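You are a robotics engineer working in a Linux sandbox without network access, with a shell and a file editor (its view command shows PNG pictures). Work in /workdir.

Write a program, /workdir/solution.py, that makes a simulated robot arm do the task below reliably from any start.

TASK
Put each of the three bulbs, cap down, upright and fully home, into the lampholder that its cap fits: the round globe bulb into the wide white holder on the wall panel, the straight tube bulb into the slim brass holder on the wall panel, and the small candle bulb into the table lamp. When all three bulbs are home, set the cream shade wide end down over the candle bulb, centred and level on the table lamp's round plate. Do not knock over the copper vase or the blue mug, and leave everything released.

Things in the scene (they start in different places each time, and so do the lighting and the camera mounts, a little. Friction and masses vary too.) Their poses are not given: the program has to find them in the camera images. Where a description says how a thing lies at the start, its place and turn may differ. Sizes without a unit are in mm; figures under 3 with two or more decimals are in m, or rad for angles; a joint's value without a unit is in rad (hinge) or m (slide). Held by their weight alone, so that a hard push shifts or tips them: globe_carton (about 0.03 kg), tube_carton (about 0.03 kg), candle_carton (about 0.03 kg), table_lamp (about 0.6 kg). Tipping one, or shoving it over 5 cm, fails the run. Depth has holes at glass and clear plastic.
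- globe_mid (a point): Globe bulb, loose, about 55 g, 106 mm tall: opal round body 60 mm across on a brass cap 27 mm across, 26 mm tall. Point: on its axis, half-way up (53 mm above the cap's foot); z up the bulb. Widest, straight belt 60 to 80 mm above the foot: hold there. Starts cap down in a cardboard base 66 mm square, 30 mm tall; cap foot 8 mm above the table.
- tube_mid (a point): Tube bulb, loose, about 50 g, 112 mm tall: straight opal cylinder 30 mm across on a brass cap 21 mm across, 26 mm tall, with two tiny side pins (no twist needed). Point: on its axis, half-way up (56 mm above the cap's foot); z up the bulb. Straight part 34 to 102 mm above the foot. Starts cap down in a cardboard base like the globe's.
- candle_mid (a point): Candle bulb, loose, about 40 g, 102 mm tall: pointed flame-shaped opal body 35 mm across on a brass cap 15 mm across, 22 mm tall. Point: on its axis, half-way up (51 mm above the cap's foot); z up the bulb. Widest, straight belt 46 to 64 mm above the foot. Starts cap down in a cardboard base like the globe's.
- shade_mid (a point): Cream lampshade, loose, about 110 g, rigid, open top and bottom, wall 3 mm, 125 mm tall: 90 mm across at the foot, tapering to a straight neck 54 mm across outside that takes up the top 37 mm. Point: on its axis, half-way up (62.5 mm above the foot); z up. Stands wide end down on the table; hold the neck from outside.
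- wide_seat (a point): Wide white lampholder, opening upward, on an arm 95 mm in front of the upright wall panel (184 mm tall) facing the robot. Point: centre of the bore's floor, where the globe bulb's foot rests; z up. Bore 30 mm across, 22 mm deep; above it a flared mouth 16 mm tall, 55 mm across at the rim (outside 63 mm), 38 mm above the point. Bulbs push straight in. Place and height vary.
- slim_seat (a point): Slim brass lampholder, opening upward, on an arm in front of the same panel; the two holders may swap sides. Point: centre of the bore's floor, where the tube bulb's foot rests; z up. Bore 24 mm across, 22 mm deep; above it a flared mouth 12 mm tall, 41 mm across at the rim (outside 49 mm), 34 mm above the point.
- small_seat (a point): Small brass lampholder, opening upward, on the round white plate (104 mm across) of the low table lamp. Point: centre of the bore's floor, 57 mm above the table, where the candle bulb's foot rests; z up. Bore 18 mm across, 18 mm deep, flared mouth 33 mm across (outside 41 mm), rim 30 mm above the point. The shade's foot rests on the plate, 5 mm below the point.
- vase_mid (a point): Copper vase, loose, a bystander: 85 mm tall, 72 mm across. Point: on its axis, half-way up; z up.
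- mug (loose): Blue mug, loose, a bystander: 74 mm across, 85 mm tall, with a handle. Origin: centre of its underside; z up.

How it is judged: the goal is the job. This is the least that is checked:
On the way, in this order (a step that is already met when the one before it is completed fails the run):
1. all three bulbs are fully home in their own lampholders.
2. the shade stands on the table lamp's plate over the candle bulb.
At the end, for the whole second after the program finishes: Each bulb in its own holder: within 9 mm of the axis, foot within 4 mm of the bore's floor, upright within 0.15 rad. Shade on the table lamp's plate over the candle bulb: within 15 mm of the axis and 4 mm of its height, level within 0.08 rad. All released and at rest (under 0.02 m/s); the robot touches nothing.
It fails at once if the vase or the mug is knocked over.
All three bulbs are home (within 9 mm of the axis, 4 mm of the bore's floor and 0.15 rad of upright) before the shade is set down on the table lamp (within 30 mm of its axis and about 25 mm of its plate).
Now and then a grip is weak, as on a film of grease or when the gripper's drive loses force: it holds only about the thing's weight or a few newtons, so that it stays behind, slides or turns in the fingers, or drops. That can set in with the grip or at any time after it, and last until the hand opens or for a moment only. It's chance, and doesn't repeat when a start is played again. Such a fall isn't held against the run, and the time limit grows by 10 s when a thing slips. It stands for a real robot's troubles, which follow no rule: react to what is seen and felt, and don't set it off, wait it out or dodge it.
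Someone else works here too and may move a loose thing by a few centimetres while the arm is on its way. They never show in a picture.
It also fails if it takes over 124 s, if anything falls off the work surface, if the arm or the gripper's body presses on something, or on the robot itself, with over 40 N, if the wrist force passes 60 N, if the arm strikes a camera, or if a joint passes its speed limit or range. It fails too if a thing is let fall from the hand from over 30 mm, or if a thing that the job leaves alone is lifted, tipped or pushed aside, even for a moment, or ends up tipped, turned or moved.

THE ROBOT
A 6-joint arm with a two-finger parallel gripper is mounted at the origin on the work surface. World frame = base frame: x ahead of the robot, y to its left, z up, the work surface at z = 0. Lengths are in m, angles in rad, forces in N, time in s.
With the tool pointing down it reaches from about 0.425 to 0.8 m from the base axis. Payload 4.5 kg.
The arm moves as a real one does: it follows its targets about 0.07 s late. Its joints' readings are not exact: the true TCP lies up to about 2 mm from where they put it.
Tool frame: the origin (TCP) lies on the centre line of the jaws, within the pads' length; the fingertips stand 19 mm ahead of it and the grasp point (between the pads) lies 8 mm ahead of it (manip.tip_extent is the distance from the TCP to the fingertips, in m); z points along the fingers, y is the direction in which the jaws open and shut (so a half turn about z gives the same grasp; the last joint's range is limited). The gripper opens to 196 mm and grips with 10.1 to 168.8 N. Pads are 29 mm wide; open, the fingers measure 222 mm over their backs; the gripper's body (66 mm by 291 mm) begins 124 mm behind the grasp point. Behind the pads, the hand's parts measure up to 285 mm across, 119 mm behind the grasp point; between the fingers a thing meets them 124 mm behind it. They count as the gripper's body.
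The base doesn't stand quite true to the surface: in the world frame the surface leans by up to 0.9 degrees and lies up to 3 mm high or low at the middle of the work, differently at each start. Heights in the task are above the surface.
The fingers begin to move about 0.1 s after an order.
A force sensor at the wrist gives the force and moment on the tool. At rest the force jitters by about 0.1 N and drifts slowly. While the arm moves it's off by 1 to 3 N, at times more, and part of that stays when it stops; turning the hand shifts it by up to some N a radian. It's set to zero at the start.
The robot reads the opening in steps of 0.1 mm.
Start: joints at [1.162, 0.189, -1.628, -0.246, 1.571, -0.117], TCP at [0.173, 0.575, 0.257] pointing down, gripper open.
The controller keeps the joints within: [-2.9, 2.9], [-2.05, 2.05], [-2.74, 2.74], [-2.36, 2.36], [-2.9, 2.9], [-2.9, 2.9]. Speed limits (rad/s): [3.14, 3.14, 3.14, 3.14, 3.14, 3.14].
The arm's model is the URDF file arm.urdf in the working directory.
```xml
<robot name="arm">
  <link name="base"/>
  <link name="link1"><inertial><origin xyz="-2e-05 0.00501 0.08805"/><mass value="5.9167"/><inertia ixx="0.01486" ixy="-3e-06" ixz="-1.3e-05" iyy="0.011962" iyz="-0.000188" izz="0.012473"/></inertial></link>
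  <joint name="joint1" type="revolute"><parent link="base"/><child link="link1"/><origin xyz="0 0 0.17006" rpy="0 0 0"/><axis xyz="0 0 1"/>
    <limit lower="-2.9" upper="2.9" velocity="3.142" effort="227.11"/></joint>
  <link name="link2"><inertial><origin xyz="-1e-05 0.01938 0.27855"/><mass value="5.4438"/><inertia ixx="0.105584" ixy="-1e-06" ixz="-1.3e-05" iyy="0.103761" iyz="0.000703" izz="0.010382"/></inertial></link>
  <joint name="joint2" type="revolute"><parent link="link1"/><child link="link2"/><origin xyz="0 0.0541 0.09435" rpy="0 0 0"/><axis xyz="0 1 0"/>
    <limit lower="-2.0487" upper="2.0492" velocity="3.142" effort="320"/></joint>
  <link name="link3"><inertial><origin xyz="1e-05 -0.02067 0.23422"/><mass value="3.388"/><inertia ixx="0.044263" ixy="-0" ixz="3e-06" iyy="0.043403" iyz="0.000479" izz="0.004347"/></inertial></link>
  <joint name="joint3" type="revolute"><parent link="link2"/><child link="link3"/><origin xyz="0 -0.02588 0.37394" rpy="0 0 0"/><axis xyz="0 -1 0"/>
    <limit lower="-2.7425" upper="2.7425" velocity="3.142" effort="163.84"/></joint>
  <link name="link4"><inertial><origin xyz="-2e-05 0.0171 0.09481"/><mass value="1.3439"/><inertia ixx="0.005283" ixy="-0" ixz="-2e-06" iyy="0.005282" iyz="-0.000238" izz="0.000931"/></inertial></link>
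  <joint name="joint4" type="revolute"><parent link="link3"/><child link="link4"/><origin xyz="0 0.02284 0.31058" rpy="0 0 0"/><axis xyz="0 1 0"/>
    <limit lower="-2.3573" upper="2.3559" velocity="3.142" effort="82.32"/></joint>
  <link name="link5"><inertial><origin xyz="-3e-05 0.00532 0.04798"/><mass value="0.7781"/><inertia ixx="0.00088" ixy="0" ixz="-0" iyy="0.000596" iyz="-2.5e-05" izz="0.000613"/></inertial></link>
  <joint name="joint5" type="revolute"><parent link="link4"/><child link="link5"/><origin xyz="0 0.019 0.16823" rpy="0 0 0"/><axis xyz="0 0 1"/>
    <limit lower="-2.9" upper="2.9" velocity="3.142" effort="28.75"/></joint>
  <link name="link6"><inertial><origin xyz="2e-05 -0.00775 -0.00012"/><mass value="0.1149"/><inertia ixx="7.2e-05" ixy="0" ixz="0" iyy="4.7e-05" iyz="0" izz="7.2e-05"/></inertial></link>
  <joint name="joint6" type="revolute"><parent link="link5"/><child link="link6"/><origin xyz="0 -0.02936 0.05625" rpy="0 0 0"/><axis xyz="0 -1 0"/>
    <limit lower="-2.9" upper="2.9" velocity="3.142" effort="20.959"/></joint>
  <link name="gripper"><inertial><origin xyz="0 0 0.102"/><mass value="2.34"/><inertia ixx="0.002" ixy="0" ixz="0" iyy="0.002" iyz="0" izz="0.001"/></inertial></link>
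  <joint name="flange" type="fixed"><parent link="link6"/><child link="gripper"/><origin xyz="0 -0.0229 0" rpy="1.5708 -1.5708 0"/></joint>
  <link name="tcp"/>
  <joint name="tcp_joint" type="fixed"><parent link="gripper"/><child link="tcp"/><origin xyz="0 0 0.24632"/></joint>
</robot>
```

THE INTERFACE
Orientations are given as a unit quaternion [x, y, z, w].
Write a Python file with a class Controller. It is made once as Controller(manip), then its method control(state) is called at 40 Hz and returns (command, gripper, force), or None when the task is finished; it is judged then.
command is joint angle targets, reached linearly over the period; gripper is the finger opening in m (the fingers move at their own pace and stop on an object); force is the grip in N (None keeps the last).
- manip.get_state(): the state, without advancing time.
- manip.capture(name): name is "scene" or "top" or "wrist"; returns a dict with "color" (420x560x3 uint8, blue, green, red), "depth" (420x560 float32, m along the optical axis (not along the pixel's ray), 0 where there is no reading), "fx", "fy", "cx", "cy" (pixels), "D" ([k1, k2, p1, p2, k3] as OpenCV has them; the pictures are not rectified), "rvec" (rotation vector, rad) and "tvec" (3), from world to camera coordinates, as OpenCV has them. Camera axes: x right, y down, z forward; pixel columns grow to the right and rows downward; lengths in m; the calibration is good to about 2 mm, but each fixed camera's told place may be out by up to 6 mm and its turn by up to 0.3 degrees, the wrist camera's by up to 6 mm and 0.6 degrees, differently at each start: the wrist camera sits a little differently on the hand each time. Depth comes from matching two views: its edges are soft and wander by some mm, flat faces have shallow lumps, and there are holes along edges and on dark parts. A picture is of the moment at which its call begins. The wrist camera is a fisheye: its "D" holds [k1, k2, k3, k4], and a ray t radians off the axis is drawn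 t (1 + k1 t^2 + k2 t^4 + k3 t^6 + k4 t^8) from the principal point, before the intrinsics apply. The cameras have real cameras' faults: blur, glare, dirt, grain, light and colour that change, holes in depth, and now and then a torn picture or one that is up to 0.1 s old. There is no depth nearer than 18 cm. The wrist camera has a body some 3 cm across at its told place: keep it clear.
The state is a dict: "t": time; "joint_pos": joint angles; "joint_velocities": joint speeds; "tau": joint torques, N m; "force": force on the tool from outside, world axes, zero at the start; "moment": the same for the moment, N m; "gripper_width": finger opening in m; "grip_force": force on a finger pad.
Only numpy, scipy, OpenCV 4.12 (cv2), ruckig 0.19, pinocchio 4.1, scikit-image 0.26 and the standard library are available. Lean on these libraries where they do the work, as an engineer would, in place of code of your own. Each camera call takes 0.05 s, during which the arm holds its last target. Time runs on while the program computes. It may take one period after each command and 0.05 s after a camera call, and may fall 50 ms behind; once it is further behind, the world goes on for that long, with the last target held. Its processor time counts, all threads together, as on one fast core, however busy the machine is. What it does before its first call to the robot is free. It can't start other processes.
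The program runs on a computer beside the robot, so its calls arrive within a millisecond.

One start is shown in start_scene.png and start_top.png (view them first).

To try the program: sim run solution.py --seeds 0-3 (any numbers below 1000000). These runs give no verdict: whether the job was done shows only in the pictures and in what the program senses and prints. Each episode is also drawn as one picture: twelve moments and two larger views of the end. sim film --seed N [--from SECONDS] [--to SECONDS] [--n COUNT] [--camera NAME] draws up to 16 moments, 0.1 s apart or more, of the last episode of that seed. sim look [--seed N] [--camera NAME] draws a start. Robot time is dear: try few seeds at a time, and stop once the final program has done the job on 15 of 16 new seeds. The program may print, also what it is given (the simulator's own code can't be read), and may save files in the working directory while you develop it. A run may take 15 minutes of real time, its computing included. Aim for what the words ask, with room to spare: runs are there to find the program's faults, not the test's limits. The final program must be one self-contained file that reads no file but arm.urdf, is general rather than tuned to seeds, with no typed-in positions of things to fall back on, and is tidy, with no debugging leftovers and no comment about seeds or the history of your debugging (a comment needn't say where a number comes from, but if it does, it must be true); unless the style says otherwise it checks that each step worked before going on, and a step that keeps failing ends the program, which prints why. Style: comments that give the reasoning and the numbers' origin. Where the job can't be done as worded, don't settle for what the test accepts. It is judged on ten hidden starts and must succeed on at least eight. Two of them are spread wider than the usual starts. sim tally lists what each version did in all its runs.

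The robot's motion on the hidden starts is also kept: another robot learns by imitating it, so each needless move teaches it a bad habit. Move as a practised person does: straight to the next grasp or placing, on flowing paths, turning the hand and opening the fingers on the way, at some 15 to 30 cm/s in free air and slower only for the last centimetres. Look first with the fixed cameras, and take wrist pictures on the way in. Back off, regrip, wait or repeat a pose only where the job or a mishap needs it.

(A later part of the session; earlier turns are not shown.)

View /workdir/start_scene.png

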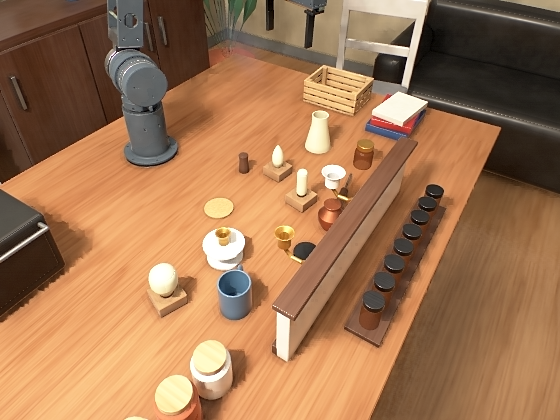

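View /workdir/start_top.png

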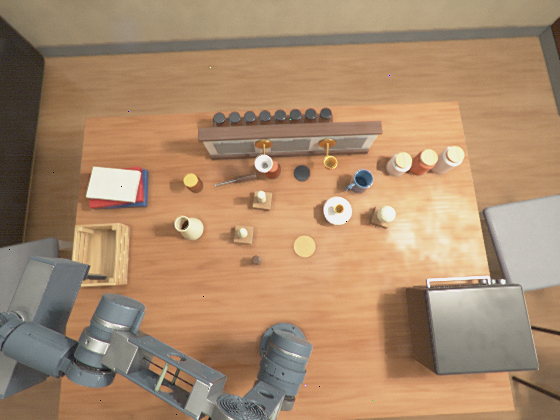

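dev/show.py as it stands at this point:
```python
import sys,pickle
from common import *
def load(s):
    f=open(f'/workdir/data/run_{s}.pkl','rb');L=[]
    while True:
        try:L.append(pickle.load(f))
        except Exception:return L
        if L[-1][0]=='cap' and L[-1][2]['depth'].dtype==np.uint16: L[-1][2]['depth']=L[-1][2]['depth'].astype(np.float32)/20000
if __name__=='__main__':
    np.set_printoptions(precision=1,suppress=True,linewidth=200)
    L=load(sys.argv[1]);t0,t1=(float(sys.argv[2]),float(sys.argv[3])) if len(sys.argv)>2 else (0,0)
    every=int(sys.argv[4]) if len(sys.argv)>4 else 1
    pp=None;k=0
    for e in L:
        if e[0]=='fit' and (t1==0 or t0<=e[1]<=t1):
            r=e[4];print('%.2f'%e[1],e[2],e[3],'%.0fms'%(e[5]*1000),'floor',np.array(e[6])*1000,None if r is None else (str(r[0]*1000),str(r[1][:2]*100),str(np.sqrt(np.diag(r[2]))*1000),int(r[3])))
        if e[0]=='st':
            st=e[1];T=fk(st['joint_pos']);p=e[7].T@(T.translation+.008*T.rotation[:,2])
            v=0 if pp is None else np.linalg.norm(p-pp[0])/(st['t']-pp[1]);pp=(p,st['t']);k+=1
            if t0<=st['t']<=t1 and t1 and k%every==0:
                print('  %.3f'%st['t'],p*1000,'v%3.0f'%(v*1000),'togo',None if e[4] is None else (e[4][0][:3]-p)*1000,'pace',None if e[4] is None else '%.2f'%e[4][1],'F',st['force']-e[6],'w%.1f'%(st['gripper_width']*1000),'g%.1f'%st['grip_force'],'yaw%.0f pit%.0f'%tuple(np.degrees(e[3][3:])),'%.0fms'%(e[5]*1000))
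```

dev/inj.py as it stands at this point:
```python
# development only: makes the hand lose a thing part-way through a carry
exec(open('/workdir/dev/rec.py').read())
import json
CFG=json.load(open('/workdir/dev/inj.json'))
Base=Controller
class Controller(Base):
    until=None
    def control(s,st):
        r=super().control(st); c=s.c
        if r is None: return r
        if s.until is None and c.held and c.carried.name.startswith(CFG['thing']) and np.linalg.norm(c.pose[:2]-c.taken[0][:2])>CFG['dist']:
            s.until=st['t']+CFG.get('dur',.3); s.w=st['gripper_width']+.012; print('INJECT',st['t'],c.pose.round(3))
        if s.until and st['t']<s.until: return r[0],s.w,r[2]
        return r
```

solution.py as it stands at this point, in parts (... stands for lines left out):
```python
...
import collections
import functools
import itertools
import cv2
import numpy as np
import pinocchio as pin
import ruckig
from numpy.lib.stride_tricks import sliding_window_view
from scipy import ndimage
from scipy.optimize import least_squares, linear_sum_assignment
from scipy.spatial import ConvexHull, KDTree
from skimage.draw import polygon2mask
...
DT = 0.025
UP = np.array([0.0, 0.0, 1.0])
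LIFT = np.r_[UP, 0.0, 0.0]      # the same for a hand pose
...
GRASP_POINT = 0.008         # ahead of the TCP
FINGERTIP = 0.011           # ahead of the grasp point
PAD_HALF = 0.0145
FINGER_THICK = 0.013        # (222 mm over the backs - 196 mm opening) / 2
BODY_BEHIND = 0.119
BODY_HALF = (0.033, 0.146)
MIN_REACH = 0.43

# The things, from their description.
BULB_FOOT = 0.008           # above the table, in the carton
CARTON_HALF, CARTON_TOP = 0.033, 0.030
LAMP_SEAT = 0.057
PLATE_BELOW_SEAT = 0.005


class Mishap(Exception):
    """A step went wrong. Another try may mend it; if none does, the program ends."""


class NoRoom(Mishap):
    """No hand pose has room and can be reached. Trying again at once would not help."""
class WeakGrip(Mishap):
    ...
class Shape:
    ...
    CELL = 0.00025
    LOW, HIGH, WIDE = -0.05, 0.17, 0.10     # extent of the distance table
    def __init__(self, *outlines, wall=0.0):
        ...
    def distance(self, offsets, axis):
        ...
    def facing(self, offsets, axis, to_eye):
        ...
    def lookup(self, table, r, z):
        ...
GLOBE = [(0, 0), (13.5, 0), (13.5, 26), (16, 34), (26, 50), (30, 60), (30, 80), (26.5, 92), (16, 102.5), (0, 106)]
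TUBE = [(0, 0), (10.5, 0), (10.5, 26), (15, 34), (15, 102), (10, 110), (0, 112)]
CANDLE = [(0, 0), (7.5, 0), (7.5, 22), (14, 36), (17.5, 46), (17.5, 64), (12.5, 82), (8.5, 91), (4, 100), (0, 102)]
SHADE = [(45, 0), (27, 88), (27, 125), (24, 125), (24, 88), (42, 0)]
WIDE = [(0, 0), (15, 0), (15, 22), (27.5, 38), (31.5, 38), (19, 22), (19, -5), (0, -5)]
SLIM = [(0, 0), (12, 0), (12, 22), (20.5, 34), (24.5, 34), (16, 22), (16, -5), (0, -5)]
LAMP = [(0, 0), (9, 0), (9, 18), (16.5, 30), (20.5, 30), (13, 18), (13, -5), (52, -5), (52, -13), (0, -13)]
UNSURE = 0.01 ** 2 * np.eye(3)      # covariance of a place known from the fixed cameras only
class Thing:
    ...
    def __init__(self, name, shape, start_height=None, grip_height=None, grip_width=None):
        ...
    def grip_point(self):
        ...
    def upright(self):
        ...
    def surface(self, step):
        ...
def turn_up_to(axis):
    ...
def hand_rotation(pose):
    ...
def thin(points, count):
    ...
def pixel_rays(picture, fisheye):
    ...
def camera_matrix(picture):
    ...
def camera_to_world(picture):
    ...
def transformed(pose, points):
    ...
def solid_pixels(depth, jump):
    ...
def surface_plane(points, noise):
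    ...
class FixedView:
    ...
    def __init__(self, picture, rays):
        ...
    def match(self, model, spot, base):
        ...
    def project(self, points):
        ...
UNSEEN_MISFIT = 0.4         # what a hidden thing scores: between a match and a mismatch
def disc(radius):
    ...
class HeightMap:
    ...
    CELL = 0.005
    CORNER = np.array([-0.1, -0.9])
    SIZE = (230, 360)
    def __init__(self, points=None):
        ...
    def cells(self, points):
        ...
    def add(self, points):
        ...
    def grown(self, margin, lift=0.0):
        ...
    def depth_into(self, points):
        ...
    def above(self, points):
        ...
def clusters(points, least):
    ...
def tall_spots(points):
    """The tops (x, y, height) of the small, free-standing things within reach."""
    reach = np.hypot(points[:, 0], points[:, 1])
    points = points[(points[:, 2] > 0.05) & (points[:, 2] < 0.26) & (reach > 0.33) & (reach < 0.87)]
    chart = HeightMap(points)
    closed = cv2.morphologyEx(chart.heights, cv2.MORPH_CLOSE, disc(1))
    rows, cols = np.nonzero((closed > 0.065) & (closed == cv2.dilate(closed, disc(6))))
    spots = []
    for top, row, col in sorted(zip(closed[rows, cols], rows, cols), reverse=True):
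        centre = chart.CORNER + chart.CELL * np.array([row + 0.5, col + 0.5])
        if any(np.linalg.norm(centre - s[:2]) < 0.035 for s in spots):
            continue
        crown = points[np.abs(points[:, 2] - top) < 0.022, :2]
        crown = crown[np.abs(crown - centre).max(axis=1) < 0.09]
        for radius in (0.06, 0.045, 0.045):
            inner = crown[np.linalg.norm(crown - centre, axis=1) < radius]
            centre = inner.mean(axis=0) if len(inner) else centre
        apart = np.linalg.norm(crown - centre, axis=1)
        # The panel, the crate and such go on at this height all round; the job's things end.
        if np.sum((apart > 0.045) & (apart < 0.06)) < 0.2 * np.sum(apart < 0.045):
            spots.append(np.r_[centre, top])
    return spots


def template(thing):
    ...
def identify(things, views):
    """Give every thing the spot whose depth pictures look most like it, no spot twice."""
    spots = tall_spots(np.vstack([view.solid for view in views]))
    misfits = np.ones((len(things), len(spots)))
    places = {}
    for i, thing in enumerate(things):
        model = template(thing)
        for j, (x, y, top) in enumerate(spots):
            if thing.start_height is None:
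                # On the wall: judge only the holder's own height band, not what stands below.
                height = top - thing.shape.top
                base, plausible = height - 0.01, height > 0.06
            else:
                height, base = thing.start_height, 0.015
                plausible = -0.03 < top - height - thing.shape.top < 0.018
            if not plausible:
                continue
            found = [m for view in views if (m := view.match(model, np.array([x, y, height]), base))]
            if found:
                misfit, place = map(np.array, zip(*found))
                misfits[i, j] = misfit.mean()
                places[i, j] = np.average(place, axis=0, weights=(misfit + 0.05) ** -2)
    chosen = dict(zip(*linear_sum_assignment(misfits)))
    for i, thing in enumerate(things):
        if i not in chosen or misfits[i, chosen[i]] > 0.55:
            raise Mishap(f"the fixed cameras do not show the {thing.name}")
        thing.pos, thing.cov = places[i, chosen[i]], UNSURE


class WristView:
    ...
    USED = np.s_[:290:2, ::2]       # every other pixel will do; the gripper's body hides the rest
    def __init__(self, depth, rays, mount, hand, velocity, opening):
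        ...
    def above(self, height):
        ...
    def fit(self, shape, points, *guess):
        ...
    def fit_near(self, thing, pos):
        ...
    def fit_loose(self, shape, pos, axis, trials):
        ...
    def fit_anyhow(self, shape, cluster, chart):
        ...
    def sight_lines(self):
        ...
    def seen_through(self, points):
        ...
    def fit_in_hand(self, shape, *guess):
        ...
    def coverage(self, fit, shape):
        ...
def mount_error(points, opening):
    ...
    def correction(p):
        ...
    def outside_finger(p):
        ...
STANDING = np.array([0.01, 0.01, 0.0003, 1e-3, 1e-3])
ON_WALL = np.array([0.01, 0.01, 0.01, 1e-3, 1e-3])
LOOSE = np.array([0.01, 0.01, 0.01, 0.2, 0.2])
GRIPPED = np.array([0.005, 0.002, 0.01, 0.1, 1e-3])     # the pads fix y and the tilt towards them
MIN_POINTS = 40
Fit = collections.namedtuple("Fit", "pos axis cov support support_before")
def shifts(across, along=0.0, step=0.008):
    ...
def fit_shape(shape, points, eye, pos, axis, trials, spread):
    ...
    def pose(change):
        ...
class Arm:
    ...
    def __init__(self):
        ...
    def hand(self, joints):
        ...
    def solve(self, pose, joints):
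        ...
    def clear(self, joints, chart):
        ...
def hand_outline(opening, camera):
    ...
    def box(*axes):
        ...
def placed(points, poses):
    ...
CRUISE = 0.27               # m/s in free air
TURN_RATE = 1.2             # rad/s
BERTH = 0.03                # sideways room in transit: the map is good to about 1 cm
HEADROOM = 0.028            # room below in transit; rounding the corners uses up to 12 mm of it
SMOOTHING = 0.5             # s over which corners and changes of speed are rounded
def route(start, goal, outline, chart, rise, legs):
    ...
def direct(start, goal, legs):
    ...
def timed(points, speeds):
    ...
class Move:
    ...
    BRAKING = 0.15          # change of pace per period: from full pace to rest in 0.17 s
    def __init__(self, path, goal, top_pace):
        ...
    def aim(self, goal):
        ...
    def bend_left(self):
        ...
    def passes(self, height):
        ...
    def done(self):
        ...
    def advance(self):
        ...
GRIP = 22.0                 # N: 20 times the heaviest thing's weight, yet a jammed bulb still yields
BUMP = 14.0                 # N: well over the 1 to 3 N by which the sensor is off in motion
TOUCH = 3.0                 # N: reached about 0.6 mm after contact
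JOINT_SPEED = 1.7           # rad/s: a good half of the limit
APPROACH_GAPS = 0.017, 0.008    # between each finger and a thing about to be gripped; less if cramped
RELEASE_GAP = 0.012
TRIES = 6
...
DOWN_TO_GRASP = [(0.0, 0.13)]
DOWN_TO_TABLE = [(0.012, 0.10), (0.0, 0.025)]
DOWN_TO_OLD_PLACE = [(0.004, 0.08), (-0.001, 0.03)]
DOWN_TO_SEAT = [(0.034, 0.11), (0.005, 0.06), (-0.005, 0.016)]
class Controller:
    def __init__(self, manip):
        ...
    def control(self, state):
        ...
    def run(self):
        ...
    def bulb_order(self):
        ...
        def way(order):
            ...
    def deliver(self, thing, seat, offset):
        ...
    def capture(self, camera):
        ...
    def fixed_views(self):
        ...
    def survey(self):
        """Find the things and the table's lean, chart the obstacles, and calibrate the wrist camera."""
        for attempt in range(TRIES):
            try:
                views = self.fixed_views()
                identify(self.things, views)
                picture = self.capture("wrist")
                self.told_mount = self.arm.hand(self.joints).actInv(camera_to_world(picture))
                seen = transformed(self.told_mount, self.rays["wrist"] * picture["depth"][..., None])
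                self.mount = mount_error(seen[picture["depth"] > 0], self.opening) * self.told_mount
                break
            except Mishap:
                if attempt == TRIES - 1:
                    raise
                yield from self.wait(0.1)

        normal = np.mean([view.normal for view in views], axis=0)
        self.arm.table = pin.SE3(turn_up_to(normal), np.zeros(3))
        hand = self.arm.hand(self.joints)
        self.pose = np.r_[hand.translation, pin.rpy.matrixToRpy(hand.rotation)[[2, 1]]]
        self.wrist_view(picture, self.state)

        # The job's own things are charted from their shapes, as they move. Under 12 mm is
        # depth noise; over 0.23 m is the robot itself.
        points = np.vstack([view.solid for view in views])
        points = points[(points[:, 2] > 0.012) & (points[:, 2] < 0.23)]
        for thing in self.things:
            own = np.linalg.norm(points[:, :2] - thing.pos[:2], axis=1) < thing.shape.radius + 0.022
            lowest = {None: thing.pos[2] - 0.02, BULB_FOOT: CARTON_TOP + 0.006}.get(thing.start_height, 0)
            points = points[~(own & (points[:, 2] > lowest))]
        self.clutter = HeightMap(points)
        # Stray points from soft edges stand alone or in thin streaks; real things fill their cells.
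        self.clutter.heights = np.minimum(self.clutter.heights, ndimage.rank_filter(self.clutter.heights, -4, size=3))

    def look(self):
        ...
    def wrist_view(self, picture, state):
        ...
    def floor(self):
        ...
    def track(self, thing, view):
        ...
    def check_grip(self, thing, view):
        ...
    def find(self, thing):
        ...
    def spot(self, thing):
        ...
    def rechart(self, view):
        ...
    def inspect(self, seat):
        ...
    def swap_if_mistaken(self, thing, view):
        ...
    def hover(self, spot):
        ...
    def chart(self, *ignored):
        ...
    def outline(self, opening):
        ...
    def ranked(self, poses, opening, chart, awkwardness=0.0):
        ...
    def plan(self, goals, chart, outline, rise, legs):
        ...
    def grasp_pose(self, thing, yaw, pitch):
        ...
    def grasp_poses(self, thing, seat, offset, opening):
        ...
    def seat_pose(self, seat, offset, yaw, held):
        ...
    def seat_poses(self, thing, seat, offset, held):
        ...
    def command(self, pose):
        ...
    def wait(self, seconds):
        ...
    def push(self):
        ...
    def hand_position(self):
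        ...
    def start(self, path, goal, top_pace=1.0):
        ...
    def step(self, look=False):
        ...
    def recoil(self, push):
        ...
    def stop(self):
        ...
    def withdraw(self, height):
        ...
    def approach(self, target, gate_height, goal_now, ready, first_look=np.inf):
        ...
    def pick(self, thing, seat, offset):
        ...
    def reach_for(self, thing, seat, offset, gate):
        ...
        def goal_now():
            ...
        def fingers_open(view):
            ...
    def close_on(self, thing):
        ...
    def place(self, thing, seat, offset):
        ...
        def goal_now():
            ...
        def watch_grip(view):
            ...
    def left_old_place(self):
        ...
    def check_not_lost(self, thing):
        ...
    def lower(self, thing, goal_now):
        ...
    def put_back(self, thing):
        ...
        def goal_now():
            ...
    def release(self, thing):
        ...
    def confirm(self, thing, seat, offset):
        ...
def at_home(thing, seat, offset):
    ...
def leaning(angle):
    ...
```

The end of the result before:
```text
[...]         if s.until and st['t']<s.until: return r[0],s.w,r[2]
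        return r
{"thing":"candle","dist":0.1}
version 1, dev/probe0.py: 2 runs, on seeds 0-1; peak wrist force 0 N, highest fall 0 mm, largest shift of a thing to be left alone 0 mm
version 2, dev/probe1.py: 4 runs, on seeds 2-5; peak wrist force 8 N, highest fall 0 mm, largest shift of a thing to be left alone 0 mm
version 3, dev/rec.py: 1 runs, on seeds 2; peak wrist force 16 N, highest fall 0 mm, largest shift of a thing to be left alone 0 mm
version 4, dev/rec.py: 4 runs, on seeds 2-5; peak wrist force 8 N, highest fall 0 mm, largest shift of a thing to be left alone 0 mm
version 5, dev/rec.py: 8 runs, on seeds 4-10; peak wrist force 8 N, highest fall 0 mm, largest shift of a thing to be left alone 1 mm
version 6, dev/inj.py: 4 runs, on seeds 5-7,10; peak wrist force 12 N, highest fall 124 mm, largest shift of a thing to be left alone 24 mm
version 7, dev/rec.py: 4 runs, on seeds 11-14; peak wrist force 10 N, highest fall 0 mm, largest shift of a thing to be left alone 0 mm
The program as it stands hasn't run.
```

```bash
cd /workdir && sed -n 1395,1435p solution.py; cd dev; cat > t11.py <<'E'
import sys,os,glob,pickle;os.chdir('/workdir')
sys.path.insert(0,'/workdir/dev')
from show import load
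src=open('solution.py').read()
src=src.replace("    chosen = dict(zip(","    OUT[:]=[spots,misfits,places]\n    chosen = dict(zip(")
OUT=[];exec(src)
np.set_printoptions(precision=3,suppress=True,linewidth=220)
c=Controller(None)
for n in sys.argv[1:]:
    pics=[e[2] for e in load(n) if e[0]=='cap'][:2]
    V=[FixedView(p,pixel_rays(p,False)) for p in pics];identify(c.things,V);s,m,pl=OUT
    print(n)
    for j,sp in enumerate(s): print(j,sp,m[:,j].round(2))
    print([ (t.name,t.pos) for t in c.things[4:]])
E
OMP_NUM_THREADS=1 python3 t11.py 6 9 13
```

```text
        thing.astray = not self.track(thing, self.look())

    def release(self, thing):
        """Open the fingers just clear of the thing."""
        self.opening = max(thing.grip_width + 2 * RELEASE_GAP, self.opening)
        for _ in range(round(1.0 / DT)):
            if self.state["gripper_width"] > self.opening - RELEASE_GAP:
                break
            yield from self.wait(DT)
        self.held = None
        self.fingers_free = self.pose[2] + thing.shape.top - thing.grip_height + FINGERTIP + 0.01

    def confirm(self, thing, seat, offset):
        """See that the released thing stands where it should."""
        self.force_zero = np.array(self.state["force"])
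        home = seat.pos + offset * UP
        for _ in range(3):
            fit = self.look().fit_loose(thing.shape, home, UP, shifts(0.008, 0.024))
            if fit:
                thing.pos, thing.axis, thing.cov = fit.pos, fit.axis, fit.cov
                if at_home(thing, seat, offset):
                    return
        thing.astray = True
        raise Mishap("it does not stand home")


def at_home(thing, seat, offset):
    """Judged at the grip point, which is seen best: 7 mm there is under 0.13 rad of lean."""
    miss = thing.grip_point() - seat.pos - (offset + thing.grip_height) * UP
    return (thing.upright() and np.linalg.norm(miss[:2]) < 0.007
            and abs(miss[2]) < 0.0025 + 2 * min(np.sqrt(thing.cov[2, 2]), 0.0015))


def leaning(angle):
    """A carried thing's axis in the hand frame, if the hand must pitch by `angle` to stand it up."""
    return np.array([-np.sin(angle), 0.0, np.cos(angle)])
6
0 [0.269 0.535 0.26 ] [1.   1.   1.   1.   0.71 0.69 1.  ]
1 [0.064 0.595 0.26 ] [1.   1.   1.   1.   0.49 0.49 1.  ]
2 [ 0.784 -0.283  0.189] [1.   1.   1.   1.   0.46 0.52 1.  ]
3 [0.678 0.133 0.169] [1.   1.   1.   1.   0.34 0.27 1.  ]
4 [ 0.673 -0.085  0.158] [1.   1.   1.   1.   0.17 0.44 1.  ]
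5 [ 0.476 -0.056  0.122] [0.44 0.54 0.54 0.19 0.59 0.67 1.  ]
6 [ 0.554 -0.196  0.12 ] [0.53 0.22 0.29 0.65 0.76 0.6  1.  ]
7 [ 0.649 -0.567  0.118] [0.4  0.56 0.61 0.35 0.48 0.56 1.  ]
8 [0.325 0.711 0.117] [0.5  0.55 0.54 0.6  0.77 0.75 1.  ]
9 [0.45  0.297 0.115] [0.14 0.44 0.53 0.41 0.32 0.36 1.  ]
10 [0.863 0.042 0.113] [0.41 0.48 0.52 0.5  0.58 0.55 1.  ]
11 [ 0.86  -0.068  0.11 ] [0.41 0.54 0.55 0.48 0.57 0.57 1.  ]
12 [0.483 0.185 0.105] [0.58 0.29 0.19 0.68 0.74 0.59 0.65]
13 [0.444 0.722 0.098] [0.44 0.45 0.46 0.52 0.41 0.4  0.49]
14 [ 0.665 -0.494  0.097] [0.3  0.56 0.59 0.34 1.   0.52 0.47]
15 [0.442 0.59  0.096] [0.48 0.49 0.47 0.57 1.   0.49 0.52]
16 [0.613 0.323 0.096] [0.33 0.41 0.41 0.56 1.   0.33 0.52]
17 [ 0.641 -0.033  0.088] [0.37 1.   0.54 1.   1.   1.   0.57]
18 [ 0.453 -0.384  0.087] [0.5  1.   0.58 1.   1.   1.   0.12]
19 [0.331 0.047 0.066] [1.   1.   1.   1.   1.   1.   0.88]
[('wide holder', array([ 0.674, -0.092,  0.12 ])), ('slim holder', array([0.677, 0.127, 0.135])), ('table lamp', array([ 0.455, -0.384,  0.057]))]
9
0 [0.065 0.598 0.26 ] [1.   1.   1.   1.   0.4  0.41 1.  ]
1 [0.268 0.54  0.259] [1.   1.   1.   1.   0.75 0.72 1.  ]
2 [ 0.765 -0.3    0.188] [1.   1.   1.   1.   0.46 0.54 1.  ]
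3 [ 0.765 -0.305  0.187] [1.   1.   1.   1.   0.45 0.54 1.  ]
4 [0.63  0.095 0.167] [1.   1.   1.   1.   0.34 0.21 1.  ]
5 [ 0.643 -0.176  0.157] [1.   1.   1.   1.   0.17 0.45 1.  ]
6 [ 0.643 -0.176  0.155] [1.   1.   1.   1.   0.19 0.46 1.  ]
7 [ 0.454 -0.188  0.124] [0.52 0.2  0.28 0.65 0.74 0.61 1.  ]
8 [ 0.648 -0.565  0.122] [0.42 0.58 0.62 0.38 0.38 0.53 1.  ]
9 [0.352 0.721 0.122] [0.5  0.56 0.55 0.62 0.82 0.81 1.  ]
10 [0.476 0.236 0.121] [0.38 0.46 0.46 0.16 0.46 0.6  1.  ]
11 [ 0.5   -0.34   0.118] [0.14 0.4  0.47 0.46 0.36 0.3  1.  ]
12 [ 0.45  -0.022  0.102] [0.58 0.29 0.18 0.7  0.71 0.58 0.63]
13 [ 0.853 -0.146  0.099] [0.41 0.44 0.53 0.47 0.49 0.36 0.6 ]
14 [ 0.661 -0.49   0.098] [0.32 0.56 0.6  0.34 0.41 0.52 0.46]
15 [ 0.859 -0.052  0.097] [0.42 0.47 0.49 0.41 1.   0.47 0.57]
16 [0.86  0.048 0.096] [0.38 0.37 0.43 0.41 1.   0.35 0.57]
17 [0.858 0.096 0.092] [0.4  0.4  0.47 1.   1.   1.   0.56]
18 [0.443 0.597 0.091] [0.5  0.53 0.49 1.   1.   1.   0.51]
19 [0.572 0.308 0.091] [0.34 0.39 0.4  1.   1.   1.   0.51]
20 [ 0.61  -0.056  0.09 ] [0.37 1.   0.41 1.   1.   1.   0.46]
21 [0.643 0.546 0.086] [0.46 1.   0.55 1.   1.   1.   0.43]
22 [0.427 0.366 0.085] [0.49 1.   0.53 1.   1.   1.   0.22]
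23 [ 0.627 -0.297  0.08 ] [1.   1.   0.64 1.   1.   1.   0.53]
24 [0.427 0.36  0.076] [1.   1.   1.   1.   1.   1.   0.22]
25 [0.356 0.104 0.072] [1.   1.   1.   1.   1.   1.   0.89]
26 [-0.102 -0.627  0.065] [1.   1.   1.   1.   1.   1.   0.83]
[('wide holder', array([ 0.646, -0.182,  0.119])), ('slim holder', array([0.63 , 0.092, 0.133])), ('table lamp', array([0.429, 0.362, 0.057]))]
13
0 [0.067 0.602 0.26 ] [1.   1.   1.   1.   0.48 0.49 1.  ]
1 [0.27  0.547 0.26 ] [1.   1.   1.   1.   0.72 0.7  1.  ]
2 [0.27  0.548 0.258] [1.   1.   1.   1.   0.72 0.71 1.  ]
3 [ 0.75  -0.249  0.19 ] [1.   1.   1.   1.   0.46 0.53 1.  ]
4 [ 0.638 -0.084  0.163] [1.   1.   1.   1.   0.17 0.45 1.  ]
5 [0.65  0.212 0.144] [1.   1.   1.   1.   0.4  0.22 1.  ]
6 [0.467 0.051 0.12 ] [0.45 0.51 0.52 0.19 0.54 0.63 1.  ]
7 [ 0.484 -0.179  0.12 ] [0.5  0.2  0.29 0.66 0.74 0.59 1.  ]
8 [0.418 0.324 0.118] [0.13 0.45 0.53 0.41 0.33 0.37 1.  ]
9 [0.26  0.658 0.117] [0.53 0.51 0.53 0.56 0.76 0.7  1.  ]
10 [ 0.646 -0.567  0.116] [0.39 0.57 0.61 0.34 0.51 0.57 1.  ]
11 [0.385 0.736 0.108] [0.5  0.57 0.52 0.59 0.72 0.71 1.  ]
12 [0.446 0.17  0.106] [0.54 0.28 0.21 0.66 0.69 0.57 1.  ]
13 [0.858 0.095 0.1  ] [0.38 0.39 0.45 0.4  0.46 0.32 0.56]
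14 [ 0.859 -0.069  0.099] [0.39 0.42 0.45 0.4  0.51 0.45 0.57]
15 [ 0.663 -0.492  0.098] [0.33 0.57 0.59 0.31 0.41 0.52 0.44]
16 [ 0.857 -0.1    0.095] [0.39 0.41 0.49 0.43 1.   0.38 0.56]
17 [ 0.468 -0.293  0.085] [0.52 1.   0.58 1.   1.   1.   0.12]
18 [0.642 0.545 0.083] [1.   1.   0.56 1.   1.   1.   0.45]
19 [ 0.616 -0.329  0.081] [1.   1.   0.67 1.   1.   1.   0.52]
20 [0.637 0.547 0.076] [1.   1.   1.   1.   1.   1.   0.46]
21 [ 0.854 -0.141  0.073] [1.   1.   1.   1.   1.   1.   0.57]
22 [0.341 0.089 0.066] [1.   1.   1.   1.   1.   1.   0.88]
[('wide holder', array([ 0.638, -0.089,  0.125])), ('slim holder', array([0.647, 0.209, 0.11 ])), ('table lamp', array([ 0.471, -0.295,  0.057]))]
```

```bash
cd /workdir && cat > /tmp/e.py <<'E'
exec(open('dev/ed.py').read())
rep('''        centre = chart.CORNER + chart.CELL * np.array([row + 0.5, col + 0.5])
        if any(np.linalg.norm(centre - s[:2]) < 0.035 for s in spots):
            continue
''','''        centre = chart.CORNER + chart.CELL * np.array([row + 0.5, col + 0.5])
''')
rep('''        apart = np.linalg.norm(crown - centre, axis=1)
''','''        if any(np.linalg.norm(centre - spot[:2]) < 0.03 for spot in spots):
            continue
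        apart = np.linalg.norm(crown - centre, axis=1)
''')
rep('''    spots = tall_spots(np.vstack([view.solid for view in views]))
''','''    points = np.vstack([view.solid for view in views])
    spots = tall_spots(points)
    panel_edge = points[np.abs(points[:, 2] - PANEL_TOP + 0.01) < 0.02, :2]
''')
rep('''                misfits[i, j] = misfit.mean()
''','''                misfits[i, j] = misfit.mean()
                # The tops of the vase and the mug look much like a holder, but have no panel behind.
                if thing.start_height is None:
                    misfits[i, j] += 0.15 * (np.abs(panel_edge - (x + HOLDER_ARM, y)).max(axis=1) > 0.04).all()
''')
rep('''PLATE_BELOW_SEAT = 0.005
''','''PLATE_BELOW_SEAT = 0.005
PANEL_TOP, HOLDER_ARM = 0.184, 0.095
''')
save()
E
python3 /tmp/e.py; cd dev; OMP_NUM_THREADS=1 python3 t10.py
```

```text
1249.pkl fit0.22 margin [0.22 0.2  0.16 0.17 0.35 0.35 0.31] ring [0. 0. 0. 0. 0.] dtop [  7.   4. -13.  -4.   0.] top:8 scene:8 holes:3
1247.pkl fit0.21 margin [0.21 0.17 0.21 0.15 0.16 0.14 0.29] ring [0.   0.   0.   0.   0.01] dtop [ 4.  0. -6. -5.  0.] top:9 scene:4 holes:3
2 fit0.21 margin [0.19 0.17 0.17 0.16 0.36 0.37 0.32] ring [0.   0.01 0.01 0.   0.  ] dtop [ 4. -1. -3. -7.  0.] top:7 scene:6 holes:2
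3 fit0.20 margin [0.18 0.21 0.19 0.16 0.26 0.16 0.29] ring [0. 0. 0. 0. 0.] dtop [  3.   5. -10.  -3.   0.] top:5 scene:2 holes:2
4 fit0.23 margin [0.19 0.17 0.19 0.14 0.31 0.31 0.28] ring [0. 0. 0. 0. 0.] dtop [ 2. -3. -4. -4. -0.] top:7 scene:9 holes:4
5 fit0.22 margin [0.2  0.19 0.18 0.14 0.4  0.36 0.28] ring [0.   0.02 0.   0.   0.  ] dtop [ 5.  2. -7. -5.  0.] top:5 scene:5 holes:2
6 fit0.27 margin [0.17 0.17 0.17 0.15 0.33 0.21 0.35] ring [0.   0.02 0.   0.   0.  ] dtop [ 1. -0. -5. -3. -0.] top:468shad scene:6 holes:2
7 fit0.24 margin [0.21 0.23 0.16 0.17 0.32 0.38 0.34] ring [0.   0.02 0.   0.   0.  ] dtop [ 6.  2. -4. -4.  0.] top:9 scene:3 holes:3
8 fit0.25 margin [0.19 0.21 0.15 0.12 0.29 0.14 0.31] ring [0.   0.01 0.   0.   0.  ] dtop [ 3. -0. -5. -7.  0.] top:6 scene:6 holes:3
9 fit0.22 margin [0.18 0.17 0.19 0.18 0.36 0.29 0.2 ] ring [0.   0.02 0.01 0.   0.02] dtop [ 4.  4. -8. -4.  0.] top:9 scene:9 holes:2
10 fit0.19 margin [0.19 0.21 0.21 0.17 0.4  0.28 0.31] ring [0.   0.04 0.   0.   0.  ] dtop [ 2.  3. -5. -8.  0.] top:5 scene:6 holes:3
11 fit0.20 margin [0.16 0.18 0.18 0.14 0.33 0.37 0.31] ring [0.   0.02 0.   0.   0.  ] dtop [ 6. -1. -7. -6.  0.] top:5 scene:3 holes:2
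12 fit0.23 margin [0.18 0.13 0.13 0.15 0.29 0.33 0.3 ] ring [0.   0.01 0.   0.   0.  ] dtop [ 4.  1. -7. -7.  0.] top:7 scene:9 holes:3
13 fit0.22 margin [0.19 0.17 0.17 0.12 0.39 0.25 0.32] ring [0.   0.   0.   0.01 0.  ] dtop [ 4. -0. -4. -5.  0.] top:7 scene:4 holes:3
14 fit0.22 margin [0.21 0.19 0.19 0.16 0.33 0.2  0.28] ring [0.   0.02 0.   0.   0.  ] dtop [ 0. -0. -5. -5. -0.] top:9 scene:4 holes:2
```

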